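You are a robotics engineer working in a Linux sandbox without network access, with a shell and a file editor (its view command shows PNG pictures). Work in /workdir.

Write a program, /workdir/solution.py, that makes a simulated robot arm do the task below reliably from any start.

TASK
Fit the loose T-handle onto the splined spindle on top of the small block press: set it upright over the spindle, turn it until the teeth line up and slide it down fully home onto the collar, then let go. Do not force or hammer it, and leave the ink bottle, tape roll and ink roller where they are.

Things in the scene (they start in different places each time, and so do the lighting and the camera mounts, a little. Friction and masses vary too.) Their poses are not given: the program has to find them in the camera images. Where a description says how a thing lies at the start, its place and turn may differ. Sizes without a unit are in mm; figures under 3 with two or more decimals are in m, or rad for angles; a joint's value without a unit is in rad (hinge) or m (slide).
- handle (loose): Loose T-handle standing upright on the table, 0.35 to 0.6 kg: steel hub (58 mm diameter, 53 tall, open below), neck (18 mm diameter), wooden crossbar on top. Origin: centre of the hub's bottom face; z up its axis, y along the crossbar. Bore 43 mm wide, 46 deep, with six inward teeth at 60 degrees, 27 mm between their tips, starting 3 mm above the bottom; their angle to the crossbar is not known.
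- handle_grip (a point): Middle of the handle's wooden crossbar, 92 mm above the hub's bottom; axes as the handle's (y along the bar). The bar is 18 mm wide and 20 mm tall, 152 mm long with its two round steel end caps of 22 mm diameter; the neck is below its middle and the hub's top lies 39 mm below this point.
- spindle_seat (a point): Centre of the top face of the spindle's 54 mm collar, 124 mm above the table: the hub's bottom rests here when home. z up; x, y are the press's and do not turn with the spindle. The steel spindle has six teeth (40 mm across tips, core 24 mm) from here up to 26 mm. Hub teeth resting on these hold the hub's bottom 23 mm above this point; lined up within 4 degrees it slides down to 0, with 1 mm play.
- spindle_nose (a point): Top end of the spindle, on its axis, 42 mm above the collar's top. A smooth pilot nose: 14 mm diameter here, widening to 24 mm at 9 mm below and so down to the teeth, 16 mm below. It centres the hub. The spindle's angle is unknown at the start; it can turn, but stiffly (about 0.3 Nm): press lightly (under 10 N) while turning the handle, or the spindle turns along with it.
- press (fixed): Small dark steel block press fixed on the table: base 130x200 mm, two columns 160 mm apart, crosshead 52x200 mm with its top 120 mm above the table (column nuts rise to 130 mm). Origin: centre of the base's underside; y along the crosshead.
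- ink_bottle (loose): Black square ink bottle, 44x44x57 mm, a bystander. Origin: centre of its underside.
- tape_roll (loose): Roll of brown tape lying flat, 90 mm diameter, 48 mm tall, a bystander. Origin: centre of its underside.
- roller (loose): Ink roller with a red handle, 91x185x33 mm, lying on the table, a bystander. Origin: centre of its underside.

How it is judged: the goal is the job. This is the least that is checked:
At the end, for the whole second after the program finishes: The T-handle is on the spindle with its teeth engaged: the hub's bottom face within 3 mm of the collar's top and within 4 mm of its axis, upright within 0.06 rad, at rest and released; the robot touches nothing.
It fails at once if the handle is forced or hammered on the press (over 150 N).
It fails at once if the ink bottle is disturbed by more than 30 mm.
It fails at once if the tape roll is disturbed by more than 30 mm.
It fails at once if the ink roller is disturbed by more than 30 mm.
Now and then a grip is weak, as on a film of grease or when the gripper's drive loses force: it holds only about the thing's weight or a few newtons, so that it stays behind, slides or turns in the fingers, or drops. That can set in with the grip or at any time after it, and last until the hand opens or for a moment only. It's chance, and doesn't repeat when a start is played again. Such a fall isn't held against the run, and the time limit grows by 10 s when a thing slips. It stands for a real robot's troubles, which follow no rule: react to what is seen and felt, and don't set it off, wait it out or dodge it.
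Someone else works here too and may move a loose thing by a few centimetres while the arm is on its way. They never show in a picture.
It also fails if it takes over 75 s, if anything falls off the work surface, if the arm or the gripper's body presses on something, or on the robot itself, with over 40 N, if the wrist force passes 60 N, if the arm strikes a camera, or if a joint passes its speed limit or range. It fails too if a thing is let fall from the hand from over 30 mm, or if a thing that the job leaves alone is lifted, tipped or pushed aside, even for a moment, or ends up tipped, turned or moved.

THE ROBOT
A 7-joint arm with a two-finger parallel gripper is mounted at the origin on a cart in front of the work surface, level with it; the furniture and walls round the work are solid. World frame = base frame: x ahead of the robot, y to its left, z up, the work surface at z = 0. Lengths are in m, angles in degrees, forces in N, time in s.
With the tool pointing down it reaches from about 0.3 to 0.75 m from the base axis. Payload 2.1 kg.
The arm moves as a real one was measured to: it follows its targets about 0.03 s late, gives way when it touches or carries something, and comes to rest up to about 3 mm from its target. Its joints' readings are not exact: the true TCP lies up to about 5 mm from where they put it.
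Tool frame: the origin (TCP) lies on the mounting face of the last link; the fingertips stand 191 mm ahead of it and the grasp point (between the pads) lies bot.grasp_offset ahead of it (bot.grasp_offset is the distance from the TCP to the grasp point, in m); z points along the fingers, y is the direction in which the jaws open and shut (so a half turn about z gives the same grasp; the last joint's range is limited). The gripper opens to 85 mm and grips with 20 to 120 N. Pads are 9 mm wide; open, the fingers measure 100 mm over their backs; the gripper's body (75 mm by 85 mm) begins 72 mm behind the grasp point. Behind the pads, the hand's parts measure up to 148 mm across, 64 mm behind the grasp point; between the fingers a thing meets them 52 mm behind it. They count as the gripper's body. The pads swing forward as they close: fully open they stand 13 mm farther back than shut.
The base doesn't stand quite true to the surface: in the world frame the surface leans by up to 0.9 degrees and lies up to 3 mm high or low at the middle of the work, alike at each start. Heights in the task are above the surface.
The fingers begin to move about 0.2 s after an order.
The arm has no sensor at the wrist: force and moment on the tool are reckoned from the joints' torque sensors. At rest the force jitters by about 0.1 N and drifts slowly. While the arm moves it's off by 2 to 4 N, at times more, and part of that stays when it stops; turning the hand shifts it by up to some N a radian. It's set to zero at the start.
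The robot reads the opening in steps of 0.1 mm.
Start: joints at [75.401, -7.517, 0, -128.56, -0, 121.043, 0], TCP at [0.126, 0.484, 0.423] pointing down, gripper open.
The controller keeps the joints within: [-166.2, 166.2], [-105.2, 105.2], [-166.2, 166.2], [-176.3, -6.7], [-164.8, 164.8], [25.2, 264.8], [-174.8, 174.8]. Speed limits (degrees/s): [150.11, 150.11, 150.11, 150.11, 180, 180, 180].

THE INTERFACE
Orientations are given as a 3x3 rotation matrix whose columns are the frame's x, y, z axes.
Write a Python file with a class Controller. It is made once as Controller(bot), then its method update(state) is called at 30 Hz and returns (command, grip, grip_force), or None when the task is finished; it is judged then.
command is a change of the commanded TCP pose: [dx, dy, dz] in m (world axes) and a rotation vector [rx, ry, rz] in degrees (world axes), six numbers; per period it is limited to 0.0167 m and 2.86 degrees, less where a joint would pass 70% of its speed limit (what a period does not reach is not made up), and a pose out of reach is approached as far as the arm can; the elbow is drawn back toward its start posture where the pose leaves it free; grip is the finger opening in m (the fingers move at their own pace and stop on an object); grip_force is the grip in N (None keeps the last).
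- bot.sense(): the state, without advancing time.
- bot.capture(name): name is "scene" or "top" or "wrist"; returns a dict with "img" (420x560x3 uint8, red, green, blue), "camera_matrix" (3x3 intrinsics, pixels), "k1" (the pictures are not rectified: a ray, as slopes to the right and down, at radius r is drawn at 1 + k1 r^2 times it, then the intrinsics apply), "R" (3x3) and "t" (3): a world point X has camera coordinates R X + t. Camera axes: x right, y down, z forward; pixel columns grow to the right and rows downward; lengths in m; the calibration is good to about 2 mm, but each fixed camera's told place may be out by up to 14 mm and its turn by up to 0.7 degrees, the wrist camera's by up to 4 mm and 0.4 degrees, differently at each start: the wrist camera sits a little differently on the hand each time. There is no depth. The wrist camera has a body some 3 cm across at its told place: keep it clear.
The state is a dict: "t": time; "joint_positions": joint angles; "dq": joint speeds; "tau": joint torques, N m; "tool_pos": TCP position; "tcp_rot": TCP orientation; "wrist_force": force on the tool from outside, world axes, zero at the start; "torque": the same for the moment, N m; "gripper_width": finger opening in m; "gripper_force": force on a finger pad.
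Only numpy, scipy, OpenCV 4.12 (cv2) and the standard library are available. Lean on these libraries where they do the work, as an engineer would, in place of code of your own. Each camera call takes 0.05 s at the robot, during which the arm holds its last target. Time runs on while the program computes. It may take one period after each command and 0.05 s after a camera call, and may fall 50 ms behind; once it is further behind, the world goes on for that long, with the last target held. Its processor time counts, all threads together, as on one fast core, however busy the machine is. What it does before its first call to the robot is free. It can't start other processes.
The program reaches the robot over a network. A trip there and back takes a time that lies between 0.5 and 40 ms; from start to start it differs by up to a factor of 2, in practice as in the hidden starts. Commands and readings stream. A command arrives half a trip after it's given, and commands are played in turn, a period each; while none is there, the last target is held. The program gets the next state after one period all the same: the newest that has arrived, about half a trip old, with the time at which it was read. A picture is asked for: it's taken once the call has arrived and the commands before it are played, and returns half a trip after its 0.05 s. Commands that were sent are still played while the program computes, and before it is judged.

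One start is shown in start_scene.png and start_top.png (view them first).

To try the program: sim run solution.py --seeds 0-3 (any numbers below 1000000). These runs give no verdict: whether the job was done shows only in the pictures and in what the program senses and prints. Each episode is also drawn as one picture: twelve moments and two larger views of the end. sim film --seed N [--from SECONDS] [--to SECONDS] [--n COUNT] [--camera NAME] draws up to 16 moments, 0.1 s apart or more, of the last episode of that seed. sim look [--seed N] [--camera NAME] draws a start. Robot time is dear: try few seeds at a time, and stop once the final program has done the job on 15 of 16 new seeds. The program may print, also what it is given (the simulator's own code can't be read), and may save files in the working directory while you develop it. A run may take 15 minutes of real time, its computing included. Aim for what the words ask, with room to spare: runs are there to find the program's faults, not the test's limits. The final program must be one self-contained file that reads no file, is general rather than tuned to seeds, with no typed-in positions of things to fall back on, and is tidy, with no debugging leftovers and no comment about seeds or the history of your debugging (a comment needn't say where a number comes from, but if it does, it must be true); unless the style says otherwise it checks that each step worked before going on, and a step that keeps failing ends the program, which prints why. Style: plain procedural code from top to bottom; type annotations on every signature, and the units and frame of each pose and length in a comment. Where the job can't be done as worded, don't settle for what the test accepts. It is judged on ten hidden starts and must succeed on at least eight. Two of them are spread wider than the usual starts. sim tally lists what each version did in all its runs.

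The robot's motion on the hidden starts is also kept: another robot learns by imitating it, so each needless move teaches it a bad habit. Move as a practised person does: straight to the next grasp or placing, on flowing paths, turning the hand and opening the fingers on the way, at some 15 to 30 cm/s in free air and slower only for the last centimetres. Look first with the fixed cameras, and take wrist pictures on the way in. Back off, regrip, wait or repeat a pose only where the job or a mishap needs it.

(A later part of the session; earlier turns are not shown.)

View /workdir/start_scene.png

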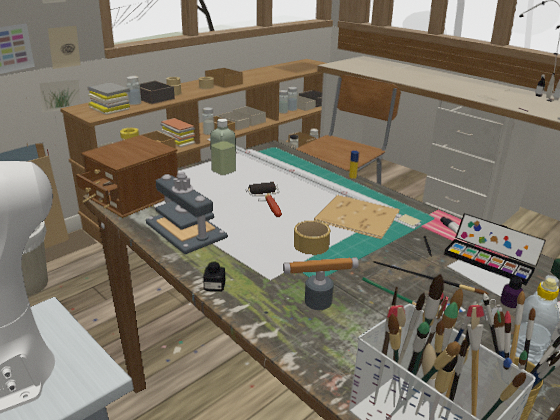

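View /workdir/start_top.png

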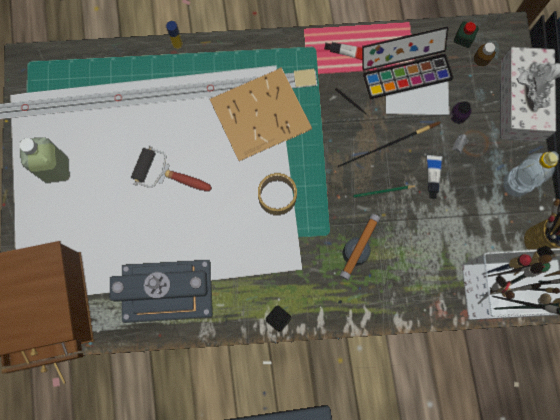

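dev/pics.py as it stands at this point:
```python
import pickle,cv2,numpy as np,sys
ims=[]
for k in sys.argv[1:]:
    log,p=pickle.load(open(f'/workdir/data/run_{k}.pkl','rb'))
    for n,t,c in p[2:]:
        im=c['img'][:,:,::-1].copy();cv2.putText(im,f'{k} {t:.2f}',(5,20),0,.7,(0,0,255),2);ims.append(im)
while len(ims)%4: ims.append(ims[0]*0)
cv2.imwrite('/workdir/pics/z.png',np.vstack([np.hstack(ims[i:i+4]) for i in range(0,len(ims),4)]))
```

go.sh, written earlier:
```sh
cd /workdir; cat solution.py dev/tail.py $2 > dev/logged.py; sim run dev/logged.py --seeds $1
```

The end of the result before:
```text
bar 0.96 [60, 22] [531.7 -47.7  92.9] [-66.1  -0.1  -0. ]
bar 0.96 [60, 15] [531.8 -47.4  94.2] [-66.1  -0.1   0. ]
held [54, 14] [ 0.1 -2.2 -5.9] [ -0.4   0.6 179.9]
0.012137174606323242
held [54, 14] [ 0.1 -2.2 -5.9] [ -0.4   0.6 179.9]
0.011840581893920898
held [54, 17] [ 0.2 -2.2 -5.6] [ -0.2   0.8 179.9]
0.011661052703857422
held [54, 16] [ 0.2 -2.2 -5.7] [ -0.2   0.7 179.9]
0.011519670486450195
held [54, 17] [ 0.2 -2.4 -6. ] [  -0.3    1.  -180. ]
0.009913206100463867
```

```bash
cd /workdir; sh dev/go.sh 0; python3 dev/pics.py 1
```

View /workdir/pics/z.png

```text
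seed 0: ran (14.11 s, 0.06 s of it while the program computed)
  peaks (forces smoothed over 0.04 s; joint_speed as a share of its limit): {'wrist_N': 7.67, 'joint_speed': 0.36}
  printed:
    log 1
    bar 0.95 [60, 22] [531.7 -47.7  92.9] [-66.1  -0.1  -0. ]
    bar 0.96 [60, 15] [531.8 -47.4  94.2] [-66.1  -0.1   0. ]
    held [54, 14] [-0.  -2.2 -6.4] [ -0.4   0.6 179.9]
    held [54, 14] [-0.  -2.2 -6.3] [ -0.4   0.6 179.9]
    held [54, 18] [ 0.1 -2.2 -6.2] [-1.000e-01  9.000e-01  1.798e+02]
    press 0.36 [3, 4, 0] [636.6 171.9 124.4] 73.9
    held [54, 18] [ 0.1 -2.2 -6.2] [ -0.3   0.8 179.8]
    press 0.21 [2, 4, 6] [630.2 150.4 124.6] 71.3
    down 7.37 rise 34.51 err [ 2.25 -1.13  1.97] F [0. 0. 0.] M [-2.04 -1.78 -0.47] yaw -43.7
    down 7.4 rise 32.51 err [ 2.6  -0.1   1.66] F [ 0.7 -0.6 -0.1] M [-2.23 -1.99 -0.49] yaw -43.7
    down 7.43 rise 30.39 err [2.65 0.24 0.9 ] F [ 1.3 -1.  -0.9] M [-2.31 -2.15 -0.51] yaw -43.7
    down 7.47 rise 28.68 err [ 3.02 -0.1   0.25] F [ 4.8 -2.9 10.4] M [-3.04 -2.71 -0.48] yaw -43.8
    wait 7.47 rise 28.68 err [ 3.02 -0.1   0.25] F [ 4.8 -2.9 10.4] M [-3.04 -2.71 -0.48] yaw -43.8
    wait 7.5 rise 28.54 err [ 3.82 -1.    0.49] F [0.6 0.4 4.9] M [-1.56 -1.63 -0.49] yaw -43.8
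    wait 7.53 rise 28.52 err [ 3.83 -1.32  0.65] F [0.3 0.8 3.2] M [-1.49 -1.49 -0.5 ] yaw -43.9
    wait 7.57 rise 28.55 err [ 3.74 -1.18  0.73] F [0.1 0.9 3.9] M [-1.65 -1.47 -0.47] yaw -43.9
    wait 7.6 rise 28.60 err [ 3.63 -1.01  0.78] F [0.5 0.6 3.7] M [-1.8  -1.57 -0.48] yaw -43.9
    wait 7.63 rise 28.63 err [ 3.56 -0.86  0.81] F [0.5 0.5 3.6] M [-1.86 -1.56 -0.47] yaw -43.9
    wait 7.67 rise 28.64 err [ 3.52 -0.83  0.82] F [0.7 0.5 3.3] M [-1.88 -1.63 -0.47] yaw -43.8
    wait 7.7 rise 28.64 err [ 3.53 -0.86  0.82] F [0.9 0.6 3.4] M [-1.8  -1.69 -0.48] yaw -43.8
    wait 7.73 rise 28.63 err [ 3.53 -0.88  0.81] F [1.  0.8 3.2] M [-1.72 -1.71 -0.48] yaw -43.9
    wait 7.77 rise 28.63 err [ 3.53 -0.88  0.81] F [1.  0.8 3.1] M [-1.74 -1.7  -0.46] yaw -43.9
    turn 7.8 rise 28.63 err [ 3.53 -0.89  0.81] F [1.  0.8 3.2] M [-1.74 -1.71 -0.48] yaw -43.9
    turn 7.87 rise 28.62 err [ 3.5  -0.79  1.17] F [1.8 1.2 3.5] M [-1.56 -1.96 -0.51] yaw -43.4
    turn 7.93 rise 28.66 err [ 3.54 -0.41  1.54] F [2.2 1.8 2.7] M [-1.43 -2.07 -0.51] yaw -42.0
    turn 8.0 rise 28.65 err [ 3.65 -0.15  1.92] F [1.3 1.7 4. ] M [-1.38 -1.99 -0.52] yaw -40.6
    turn 8.07 rise 28.63 err [3.81 0.02 2.14] F [1.8 2.2 4.6] M [-1.26 -2.06 -0.52] yaw -39.3
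    turn 8.13 rise 28.65 err [3.88 0.32 2.34] F [2.  2.5 4.6] M [-1.19 -2.1  -0.5 ] yaw -38.0
    turn 8.2 rise 28.66 err [3.95 0.63 2.53] F [2.  2.2 5.1] M [-1.23 -2.15 -0.53] yaw -36.7
    turn 8.27 rise 28.68 err [4.07 0.86 2.63] F [1.2 2.4 5.4] M [-1.19 -2.08 -0.51] yaw -35.3
    turn 8.33 rise 28.70 err [4.18 1.   2.7 ] F [1.4 1.9 6.5] M [-1.14 -2.14 -0.52] yaw -34.0
    turn 8.4 rise 28.72 err [4.25 1.11 2.7 ] F [1.  2.7 5.7] M [-1.03 -2.09 -0.49] yaw -32.7
    turn 8.47 rise 28.74 err [4.31 1.24 2.77] F [2.  2.6 5.5] M [-1.06 -2.28 -0.52] yaw -31.4
    turn 8.53 rise 28.78 err [4.4  1.39 2.87] F [2.7 3.5 5.2] M [-0.9  -2.4  -0.52] yaw -30.0
    turn 8.6 rise 28.80 err [4.5  1.56 2.97] F [2.7 3.  5. ] M [-0.97 -2.41 -0.53] yaw -28.7
    turn 8.67 rise 28.82 err [4.6  1.73 3.14] F [2.  3.5 5.1] M [-0.83 -2.34 -0.5 ] yaw -27.4
    turn 8.73 rise 28.84 err [4.72 1.88 3.25] F [3.1 4.  5.3] M [-0.74 -2.52 -0.53] yaw -26.0
    turn 8.8 rise 28.86 err [4.82 2.05 3.39] F [3.3 4.3 5.2] M [-0.66 -2.59 -0.52] yaw -24.7
    turn 8.87 rise 28.88 err [4.91 2.25 3.5 ] F [3.2 4.9 5.5] M [-0.51 -2.61 -0.5 ] yaw -23.4
    turn 8.93 rise 28.91 err [5.   2.43 3.61] F [3.  4.9 5.5] M [-0.48 -2.62 -0.5 ] yaw -22.0
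    turn 9.0 rise 28.92 err [5.06 2.61 3.67] F [2.5 3.8 6.1] M [-0.93 -2.39 -0.42] yaw -20.7
    turn 9.07 rise 28.71 err [5.14 1.4  3.41] F [0.7 2.6 7.2] M [-1.11 -1.9  -0.42] yaw -19.3
    turn 9.13 rise 28.65 err [5.07 0.91 3.23] F [1.1 3.8 7.3] M [-0.88 -1.9  -0.39] yaw -18.0
    turn 9.2 rise 28.64 err [5.01 1.07 3.05] F [1.8 3.7 8. ] M [-0.93 -2.04 -0.4 ] yaw -16.7
    turn 9.27 rise 28.67 err [4.88 1.15 2.81] F [1.2 4.  8.5] M [-0.9  -1.91 -0.36] yaw -15.3
    turn 9.33 rise 28.69 err [4.7  1.11 2.54] F [1.9 4.5 7.5] M [-0.87 -2.   -0.37] yaw -14.0
    turn 9.4 rise 28.68 err [4.56 1.09 2.38] F [1.9 4.5 6.4] M [-0.85 -1.97 -0.38] yaw -12.7
    turn 9.47 rise 28.68 err [4.5  1.14 2.35] F [1.9 4.2 6. ] M [-0.9  -1.94 -0.38] yaw -11.3
    turn 9.53 rise 28.67 err [4.44 1.25 2.37] F [2.5 4.3 5.8] M [-0.87 -2.06 -0.41] yaw -10.0
    turn 9.6 rise 28.69 err [4.41 1.37 2.4 ] F [1.5 4.4 6.1] M [-0.85 -1.87 -0.37] yaw -8.7
    turn 9.67 rise 28.70 err [4.38 1.46 2.41] F [1.1 3.8 6.4] M [-0.91 -1.86 -0.37] yaw -7.3
    turn 9.73 rise 28.70 err [4.37 1.5  2.4 ] F [1.9 4.1 5.8] M [-0.88 -1.95 -0.4 ] yaw -6.0
    turn 9.8 rise 28.70 err [4.35 1.54 2.41] F [1.9 4.3 6. ] M [-0.82 -1.96 -0.38] yaw -4.7
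    turn 9.87 rise 28.71 err [4.34 1.58 2.38] F [1.9 4.9 6.2] M [-0.69 -1.97 -0.39] yaw -3.3
    turn 9.93 rise 28.72 err [4.33 1.62 2.31] F [1.6 4.7 7.4] M [-0.69 -1.96 -0.37] yaw -2.0
    turn 10.0 rise 28.73 err [4.32 1.66 2.16] F [1.5 4.3 6.7] M [-0.76 -1.92 -0.36] yaw -0.7
    turn 10.07 rise 28.75 err [4.31 1.71 2.12] F [1.7 5.6 6.5] M [-0.53 -1.99 -0.33] yaw 0.7
    turn 10.13 rise 28.78 err [4.32 1.74 2.03] F [2.9 6.8 6.7] M [-0.29 -2.2  -0.35] yaw 2.0
    turn 10.2 rise 28.80 err [4.33 1.74 1.98] F [2.4 6.4 5.8] M [-0.4  -2.14 -0.34] yaw 3.3
    turn 10.27 rise 28.84 err [4.35 1.76 2.05] F [2.8 6.  5.6] M [-0.48 -2.26 -0.37] yaw 4.7
    turn 10.33 rise 28.86 err [4.36 1.79 2.11] F [3.1 6.6 5.9] M [-0.34 -2.33 -0.38] yaw 6.0
    turn 10.4 rise 28.90 err [4.37 1.81 2.13] F [3.  7.3 5.7] M [-0.22 -2.37 -0.34] yaw 7.3
    turn 10.47 rise 28.93 err [4.39 1.84 2.23] F [3.5 8.1 5.1] M [-0.09 -2.45 -0.37] yaw 8.6
    turn 10.53 rise 28.97 err [4.44 1.94 2.39] F [2.7 8.1 4.9] M [-0.08 -2.35 -0.31] yaw 10.0
    turn 10.6 rise 29.00 err [4.48 2.05 2.56] F [3.1 8.2 5.4] M [ 0.01 -2.45 -0.34] yaw 11.3
    turn 10.67 rise 28.96 err [4.53 1.82 2.62] F [3.1 6.9 5.4] M [-0.51 -2.34 -0.29] yaw 12.7
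    turn 10.73 rise 28.77 err [4.59 0.89 2.48] F [1.4 7.5 6.2] M [-0.27 -1.9  -0.26] yaw 14.0
    turn 10.8 rise 28.74 err [4.5  0.71 2.4 ] F [1.4 7.7 6.6] M [-0.25 -1.86 -0.24] yaw 15.3
    turn 10.87 rise 28.73 err [4.43 0.91 2.29] F [0.6 7.2 6.8] M [-0.59 -1.74 -0.17] yaw 16.7
    turn 10.93 rise 28.66 err [4.24 0.71 2.15] F [0.6 7.9 5.6] M [-0.34 -1.65 -0.19] yaw 18.0
    turn 11.0 rise 28.63 err [4.15 0.71 2.16] F [1.2 8.2 5.1] M [-0.32 -1.7  -0.23] yaw 19.4
    turn 11.07 rise 28.63 err [4.08 0.87 2.27] F [0.6 8.  5.2] M [-0.33 -1.62 -0.19] yaw 20.7
    turn 11.13 rise 28.63 err [4.02 1.05 2.4 ] F [0.1 7.6 5. ] M [-0.36 -1.52 -0.17] yaw 22.0
    turn 11.2 rise 28.61 err [3.96 1.17 2.55] F [-0.1  8.   4.5] M [-0.33 -1.49 -0.16] yaw 23.4
    turn 11.27 rise 28.59 err [3.91 1.24 2.72] F [-1.   8.1  5. ] M [-0.28 -1.32 -0.14] yaw 24.7
    turn 11.33 rise 28.58 err [3.87 1.35 2.83] F [-1.   8.1  4.8] M [-0.26 -1.32 -0.14] yaw 26.0
    turn 11.4 rise 28.57 err [3.84 1.44 2.94] F [-0.7  8.8  5.6] M [-0.11 -1.37 -0.15] yaw 27.4
    held [54, 16] [ 0.1 -2.4 -6.2] [ -0.3   1.1 179.8]
    press 0.18 [0, 2, 9] [632.4 150.9 123.5] 75.6
    bar 0.01 [0, 8] [654.3 170.2 208.2] [29.5 -0.   0. ]
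    press 0.24 [0, 4, 7] [627.1 145.4 117. ] 70.9
seed 0 drawn, picture: /workdir/pics/film_21_0.png
1 run
```

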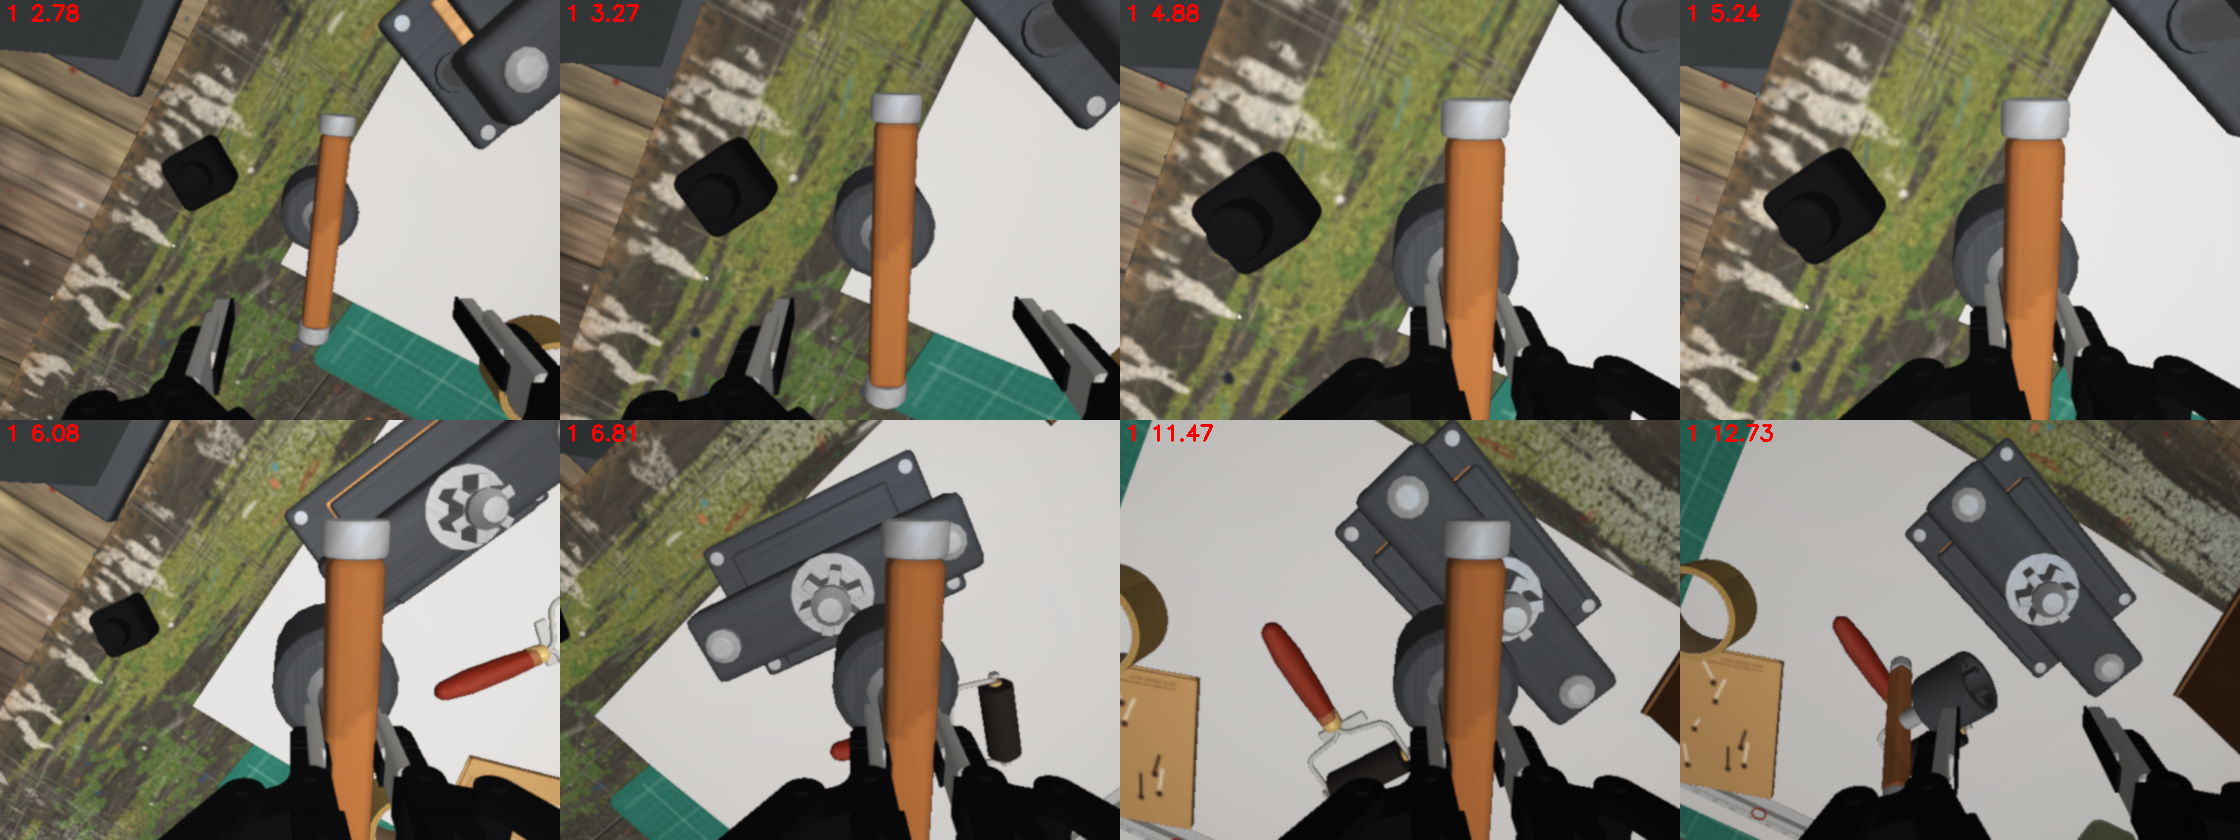

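```bash
cd /workdir; cat > dev/tr.py <<'E'
import pickle,sys,numpy as np
np.set_printoptions(precision=1,suppress=True,linewidth=200,floatmode='fixed')
log,p=pickle.load(open(f'/workdir/data/run_{sys.argv[1]}.pkl','rb'))
a,b=float(sys.argv[2]),float(sys.argv[3]);n=int(sys.argv[4]) if len(sys.argv)>4 else 1
for st,T,r in log[::n]:
    if a<=st['t']<=b and r is not None:
        h=st['tool_pos']+st['tcp_rot'][:,2]*.1727
        print('%.2f'%st['t'],h*1000,(h-T[:3,3])*1000,'yaw %.1f'%np.degrees(np.arctan2(st['tcp_rot'][1,0],st['tcp_rot'][0,0])),'F',st['wrist_force'],'Mz %.2f'%st['torque'][2],'w %.1f/%.0f'%(st['gripper_width']*1000,r[1]*1000),'g %.0f'%st['gripper_force'])
E
python3 dev/tr.py 1 3.2 7.4 2; python3 dev/tr.py 1 11.4 12.3 2
```

```text
3.24 [531.8 -48.5 144.7] [-0.4 -0.8  2.7] yaw -65.7 F [  1.2 -10.6  -1.0] Mz -0.50 w 85.0/85 g 0
3.38 [531.7 -46.9 138.4] [-0.1  0.7 -0.1] yaw -65.9 F [  0.4 -10.2  -0.1] Mz -0.51 w 85.0/45 g 0
3.44 [532.2 -48.0 139.5] [ 0.4 -0.4  4.3] yaw -66.0 F [ -0.2 -10.2   0.5] Mz -0.49 w 85.0/45 g 0
3.51 [531.3 -48.4 138.2] [-0.4 -1.0  8.2] yaw -66.1 F [ 0.1 -9.6  1.1] Mz -0.43 w 85.0/45 g 0
3.58 [530.3 -48.0 134.2] [-1.4 -0.6 11.6] yaw -66.1 F [-0.2 -9.7  0.9] Mz -0.45 w 83.6/45 g 0
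3.64 [530.2 -47.4 127.1] [-1.6  0.0 13.5] yaw -66.2 F [  0.9 -10.9  -0.1] Mz -0.52 w 74.0/45 g 0
3.71 [530.2 -47.1 117.1] [-1.6  0.3 12.6] yaw -66.2 F [  1.1 -10.0   0.2] Mz -0.47 w 64.1/45 g 0
3.77 [530.2 -47.2 106.1] [-1.5  0.2  9.1] yaw -66.2 F [  0.9 -10.9  -0.4] Mz -0.52 w 54.1/45 g 0
3.84 [530.5 -47.6  96.5] [-1.3 -0.2  4.4] yaw -66.2 F [  0.5 -10.9  -0.8] Mz -0.51 w 45.4/45 g 0
3.91 [530.9 -47.8  90.1] [-0.8 -0.4  0.4] yaw -66.2 F [  1.0 -10.4  -1.2] Mz -0.49 w 45.0/0 g 0
3.98 [531.3 -47.7  87.6] [-0.4 -0.3 -1.6] yaw -66.2 F [  0.3 -10.2  -0.7] Mz -0.48 w 45.0/0 g 0
4.04 [531.6 -47.4  87.9] [-0.1  0.0 -1.3] yaw -66.2 F [ 0.2 -9.6  0.1] Mz -0.47 w 45.0/0 g 0
4.11 [532.0 -47.2  88.8] [ 0.3  0.2 -0.4] yaw -66.2 F [ 0.3 -9.6 -0.0] Mz -0.46 w 43.6/0 g 0
4.17 [532.2 -47.1  89.1] [ 0.4  0.3 -0.1] yaw -66.3 F [ 0.4 -9.6 -0.2] Mz -0.46 w 34.1/0 g 0
4.24 [532.1 -47.0  89.0] [ 0.4  0.4 -0.2] yaw -66.2 F [ 0.6 -9.8 -0.2] Mz -0.47 w 24.1/0 g 0
4.31 [532.2 -47.1  89.3] [0.4 0.3 0.1] yaw -66.2 F [ 0.8 -9.9 -4.9] Mz -0.47 w 15.5/0 g 81
4.38 [532.0 -46.9  89.2] [ 0.3  0.5 -0.0] yaw -66.1 F [  0.8 -10.2  -1.6] Mz -0.48 w 15.5/0 g 79
4.44 [532.0 -46.9  89.2] [ 0.3  0.5 -0.0] yaw -66.1 F [  0.6 -10.0  -0.2] Mz -0.48 w 15.5/0 g 79
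4.51 [532.0 -46.9  89.2] [ 0.3  0.5 -0.0] yaw -66.1 F [  0.7 -10.1  -0.4] Mz -0.48 w 15.5/0 g 79
4.58 [532.0 -46.9  89.2] [ 0.3  0.5 -0.0] yaw -66.1 F [  0.8 -10.0  -0.4] Mz -0.48 w 15.5/0 g 79
4.64 [532.0 -46.9  89.2] [ 0.3  0.5 -0.0] yaw -66.1 F [  0.8 -10.1  -0.3] Mz -0.49 w 15.5/0 g 79
4.71 [532.0 -46.9  89.2] [ 0.3  0.5 -0.0] yaw -66.1 F [  0.7 -10.1  -0.4] Mz -0.48 w 15.5/0 g 79
4.78 [532.0 -46.9  89.2] [ 0.3  0.5 -0.0] yaw -66.1 F [  0.7 -10.1  -0.4] Mz -0.49 w 15.5/0 g 79
4.84 [532.0 -46.9  89.2] [ 0.3  0.5 -0.0] yaw -66.1 F [  0.8 -10.0  -0.4] Mz -0.47 w 15.5/0 g 79
4.97 [532.0 -46.9  89.2] [ 0.3  0.5 -0.6] yaw -66.1 F [  0.8 -10.1  -0.7] Mz -0.47 w 15.5/0 g 79
5.04 [532.0 -46.9  89.3] [ 0.3  0.5 -3.2] yaw -66.1 F [  1.2 -10.4  -2.5] Mz -0.49 w 15.5/0 g 79
5.11 [532.0 -47.0  89.5] [ 0.2  0.4 -9.1] yaw -66.1 F [  0.5 -10.3  -5.9] Mz -0.49 w 15.5/0 g 79
5.17 [531.7 -47.1  91.5] [ -0.1   0.4 -17.1] yaw -66.1 F [ -0.3 -10.7  -7.4] Mz -0.51 w 15.5/0 g 79
5.24 [531.9 -47.1  98.8] [  0.2   0.4 -23.6] yaw -66.1 F [  0.8 -10.2  -8.9] Mz -0.48 w 15.5/0 g 79
5.38 [532.3 -46.8 121.6] [  0.5   0.7 -17.3] yaw -66.1 F [ 1.0 -9.6 -4.5] Mz -0.46 w 15.5/0 g 79
5.44 [531.7 -46.9 131.3] [ -0.0   0.5 -25.6] yaw -66.1 F [  0.8 -11.9  -7.6] Mz -0.57 w 15.5/0 g 79
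5.51 [532.3 -46.9 146.2] [  0.3  -0.1 -28.7] yaw -66.1 F [  1.2 -10.8  -9.3] Mz -0.51 w 15.5/0 g 79
5.58 [533.4 -46.5 167.0] [  0.5  -2.4 -26.0] yaw -66.0 F [  1.8 -10.5  -6.4] Mz -0.49 w 15.5/0 g 79
5.64 [533.7 -45.0 189.4] [ -1.3  -7.0 -21.5] yaw -65.8 F [  0.8 -11.6  -4.7] Mz -0.51 w 15.5/0 g 79
5.71 [534.0 -40.8 209.5] [ -4.5 -12.7 -18.9] yaw -65.1 F [  1.6 -13.3  -4.2] Mz -0.55 w 15.5/0 g 79
5.78 [536.2 -32.2 226.4] [ -7.0 -17.8 -17.4] yaw -64.1 F [ -0.6 -12.6  -4.8] Mz -0.49 w 15.5/0 g 79
5.84 [540.9 -18.5 241.0] [ -7.9 -20.3 -14.8] yaw -62.6 F [  1.8 -12.5  -4.3] Mz -0.52 w 15.5/0 g 79
5.91 [546.6  -0.6 253.8] [ -8.1 -19.8 -10.1] yaw -60.8 F [  1.2 -12.3  -3.3] Mz -0.55 w 15.5/0 g 79
5.97 [552.3  18.7 263.8] [ -8.5 -17.9  -4.3] yaw -58.9 F [  1.4 -10.2  -1.7] Mz -0.50 w 15.5/0 g 79
6.04 [557.9  37.2 269.2] [ -8.9 -16.8  -0.4] yaw -57.1 F [  0.8 -10.0  -2.4] Mz -0.52 w 15.5/0 g 79
6.17 [567.8  63.8 267.2] [-5.3 -7.7 -2.4] yaw -55.1 F [ 3.3 -6.8 -3.9] Mz -0.49 w 15.5/0 g 79
6.24 [570.3  68.1 264.8] [-10.3 -21.1  -4.5] yaw -53.8 F [  0.4 -14.3  -6.5] Mz -0.51 w 15.5/0 g 79
6.31 [576.2  79.5 265.4] [-13.3 -27.9  -3.4] yaw -51.9 F [  0.2 -14.5  -4.7] Mz -0.44 w 15.5/0 g 79
6.38 [585.0 101.1 267.0] [-15.0 -24.5  -0.9] yaw -49.9 F [  2.5 -11.9  -3.4] Mz -0.51 w 15.5/0 g 79
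6.44 [594.7 126.1 266.9] [-15.9 -16.0  -0.0] yaw -47.9 F [ 1.8 -7.8 -3.5] Mz -0.48 w 15.5/0 g 79
6.51 [605.4 146.6 264.5] [-14.7  -8.7  -1.4] yaw -46.3 F [ 1.3 -6.6 -3.7] Mz -0.47 w 15.5/0 g 79
6.58 [616.7 159.8 261.3] [-10.7  -4.7  -3.7] yaw -45.2 F [ 2.8 -6.1 -4.6] Mz -0.41 w 15.5/0 g 79
6.64 [626.6 167.0 259.2] [-5.3 -2.5 -5.3] yaw -44.5 F [ 3.2 -7.3 -4.8] Mz -0.40 w 15.5/0 g 79
6.71 [633.0 170.6 258.8] [-0.8 -0.7 -5.4] yaw -44.1 F [ 4.4 -7.2 -5.4] Mz -0.40 w 15.5/0 g 79
6.78 [635.4 172.3 259.8] [ 1.2  0.8 -4.4] yaw -43.9 F [ 2.9 -7.9 -5.3] Mz -0.38 w 15.5/0 g 79
6.90 [634.6 172.4 261.9] [ 1.0  2.8 -2.0] yaw -43.9 F [ 1.8 -8.2 -4.6] Mz -0.38 w 15.5/0 g 79
6.97 [634.3 171.8 262.0] [ 2.6  8.9 -0.9] yaw -43.9 F [ 2.1 -6.8 -4.6] Mz -0.37 w 15.5/0 g 79
7.03 [632.8 168.1 260.8] [ 3.5 13.4  0.1] yaw -43.9 F [ 3.1 -6.0 -5.2] Mz -0.40 w 15.5/0 g 79
7.10 [630.6 159.3 258.8] [2.5 8.9 1.6] yaw -43.9 F [ 2.1 -5.9 -3.7] Mz -0.34 w 15.5/0 g 79
7.17 [628.6 148.9 256.2] [ 0.6 -1.0  3.2] yaw -44.0 F [ 2.7 -9.9 -2.9] Mz -0.36 w 15.5/0 g 79
7.23 [627.6 143.8 252.6] [-0.4 -6.1  4.1] yaw -44.0 F [  3.3 -10.8  -3.7] Mz -0.38 w 15.5/0 g 79
7.30 [627.8 145.5 248.2] [-0.2 -4.4  3.7] yaw -43.9 F [  5.6 -13.1  -2.2] Mz -0.48 w 15.5/0 g 79
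7.37 [630.2 148.8 244.9] [ 2.2 -1.1  3.7] yaw -43.7 F [  6.3 -10.4  -2.5] Mz -0.47 w 15.5/0 g 79
11.43 [631.8 151.5 239.0] [3.8 1.5 3.0] yaw 28.0 F [ 6.0 -1.3  2.7] Mz -0.17 w 15.5/0 g 80
11.57 [631.8 151.3 238.9] [3.8 1.4 3.0] yaw 29.5 F [ 5.8 -0.9  3.0] Mz -0.18 w 15.5/50 g 80
11.63 [631.8 151.3 238.9] [3.8 1.3 3.0] yaw 29.5 F [ 5.6 -1.1  3.4] Mz -0.16 w 15.5/50 g 80
11.70 [631.8 151.3 238.9] [3.8 1.3 3.0] yaw 29.5 F [ 5.7 -1.0  3.1] Mz -0.18 w 15.5/50 g 80
11.77 [631.7 151.2 238.8] [3.7 1.3 2.9] yaw 29.5 F [ 5.1 -1.6  1.2] Mz -0.13 w 17.1/50 g 29
11.83 [629.4 150.5 236.8] [1.4 0.5 0.9] yaw 29.5 F [ 3.7 -2.0 -2.4] Mz -0.15 w 26.4/50 g 1
11.90 [628.1 149.7 235.1] [ 0.2 -0.2 -0.9] yaw 29.4 F [ 5.0 -2.4 -2.1] Mz -0.20 w 36.5/50 g 0
11.97 [628.2 149.4 234.9] [ 0.3 -0.6 -1.0] yaw 29.4 F [ 5.2 -2.3 -1.9] Mz -0.21 w 46.5/50 g 1
12.03 [628.7 149.3 235.2] [ 0.8 -0.7 -0.8] yaw 29.4 F [ 5.2 -2.9 -2.1] Mz -0.17 w 49.9/50 g 0
12.10 [628.8 149.2 235.2] [ 0.8 -0.7 -2.2] yaw 29.4 F [ 4.9 -3.0 -1.9] Mz -0.17 w 50.0/50 g 1
12.17 [629.0 149.3 235.6] [ 1.1 -0.7 -5.8] yaw 29.4 F [ 4.4 -2.9 -3.0] Mz -0.17 w 50.0/50 g 0
12.23 [629.7 149.5 237.4] [  1.7  -0.5 -10.9] yaw 29.4 F [ 4.3 -2.6 -3.5] Mz -0.13 w 50.0/50 g 0
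12.30 [630.1 149.4 242.7] [  2.1  -0.5 -15.1] yaw 29.4 F [ 3.4 -2.0 -4.3] Mz -0.10 w 50.0/50 g 0
```

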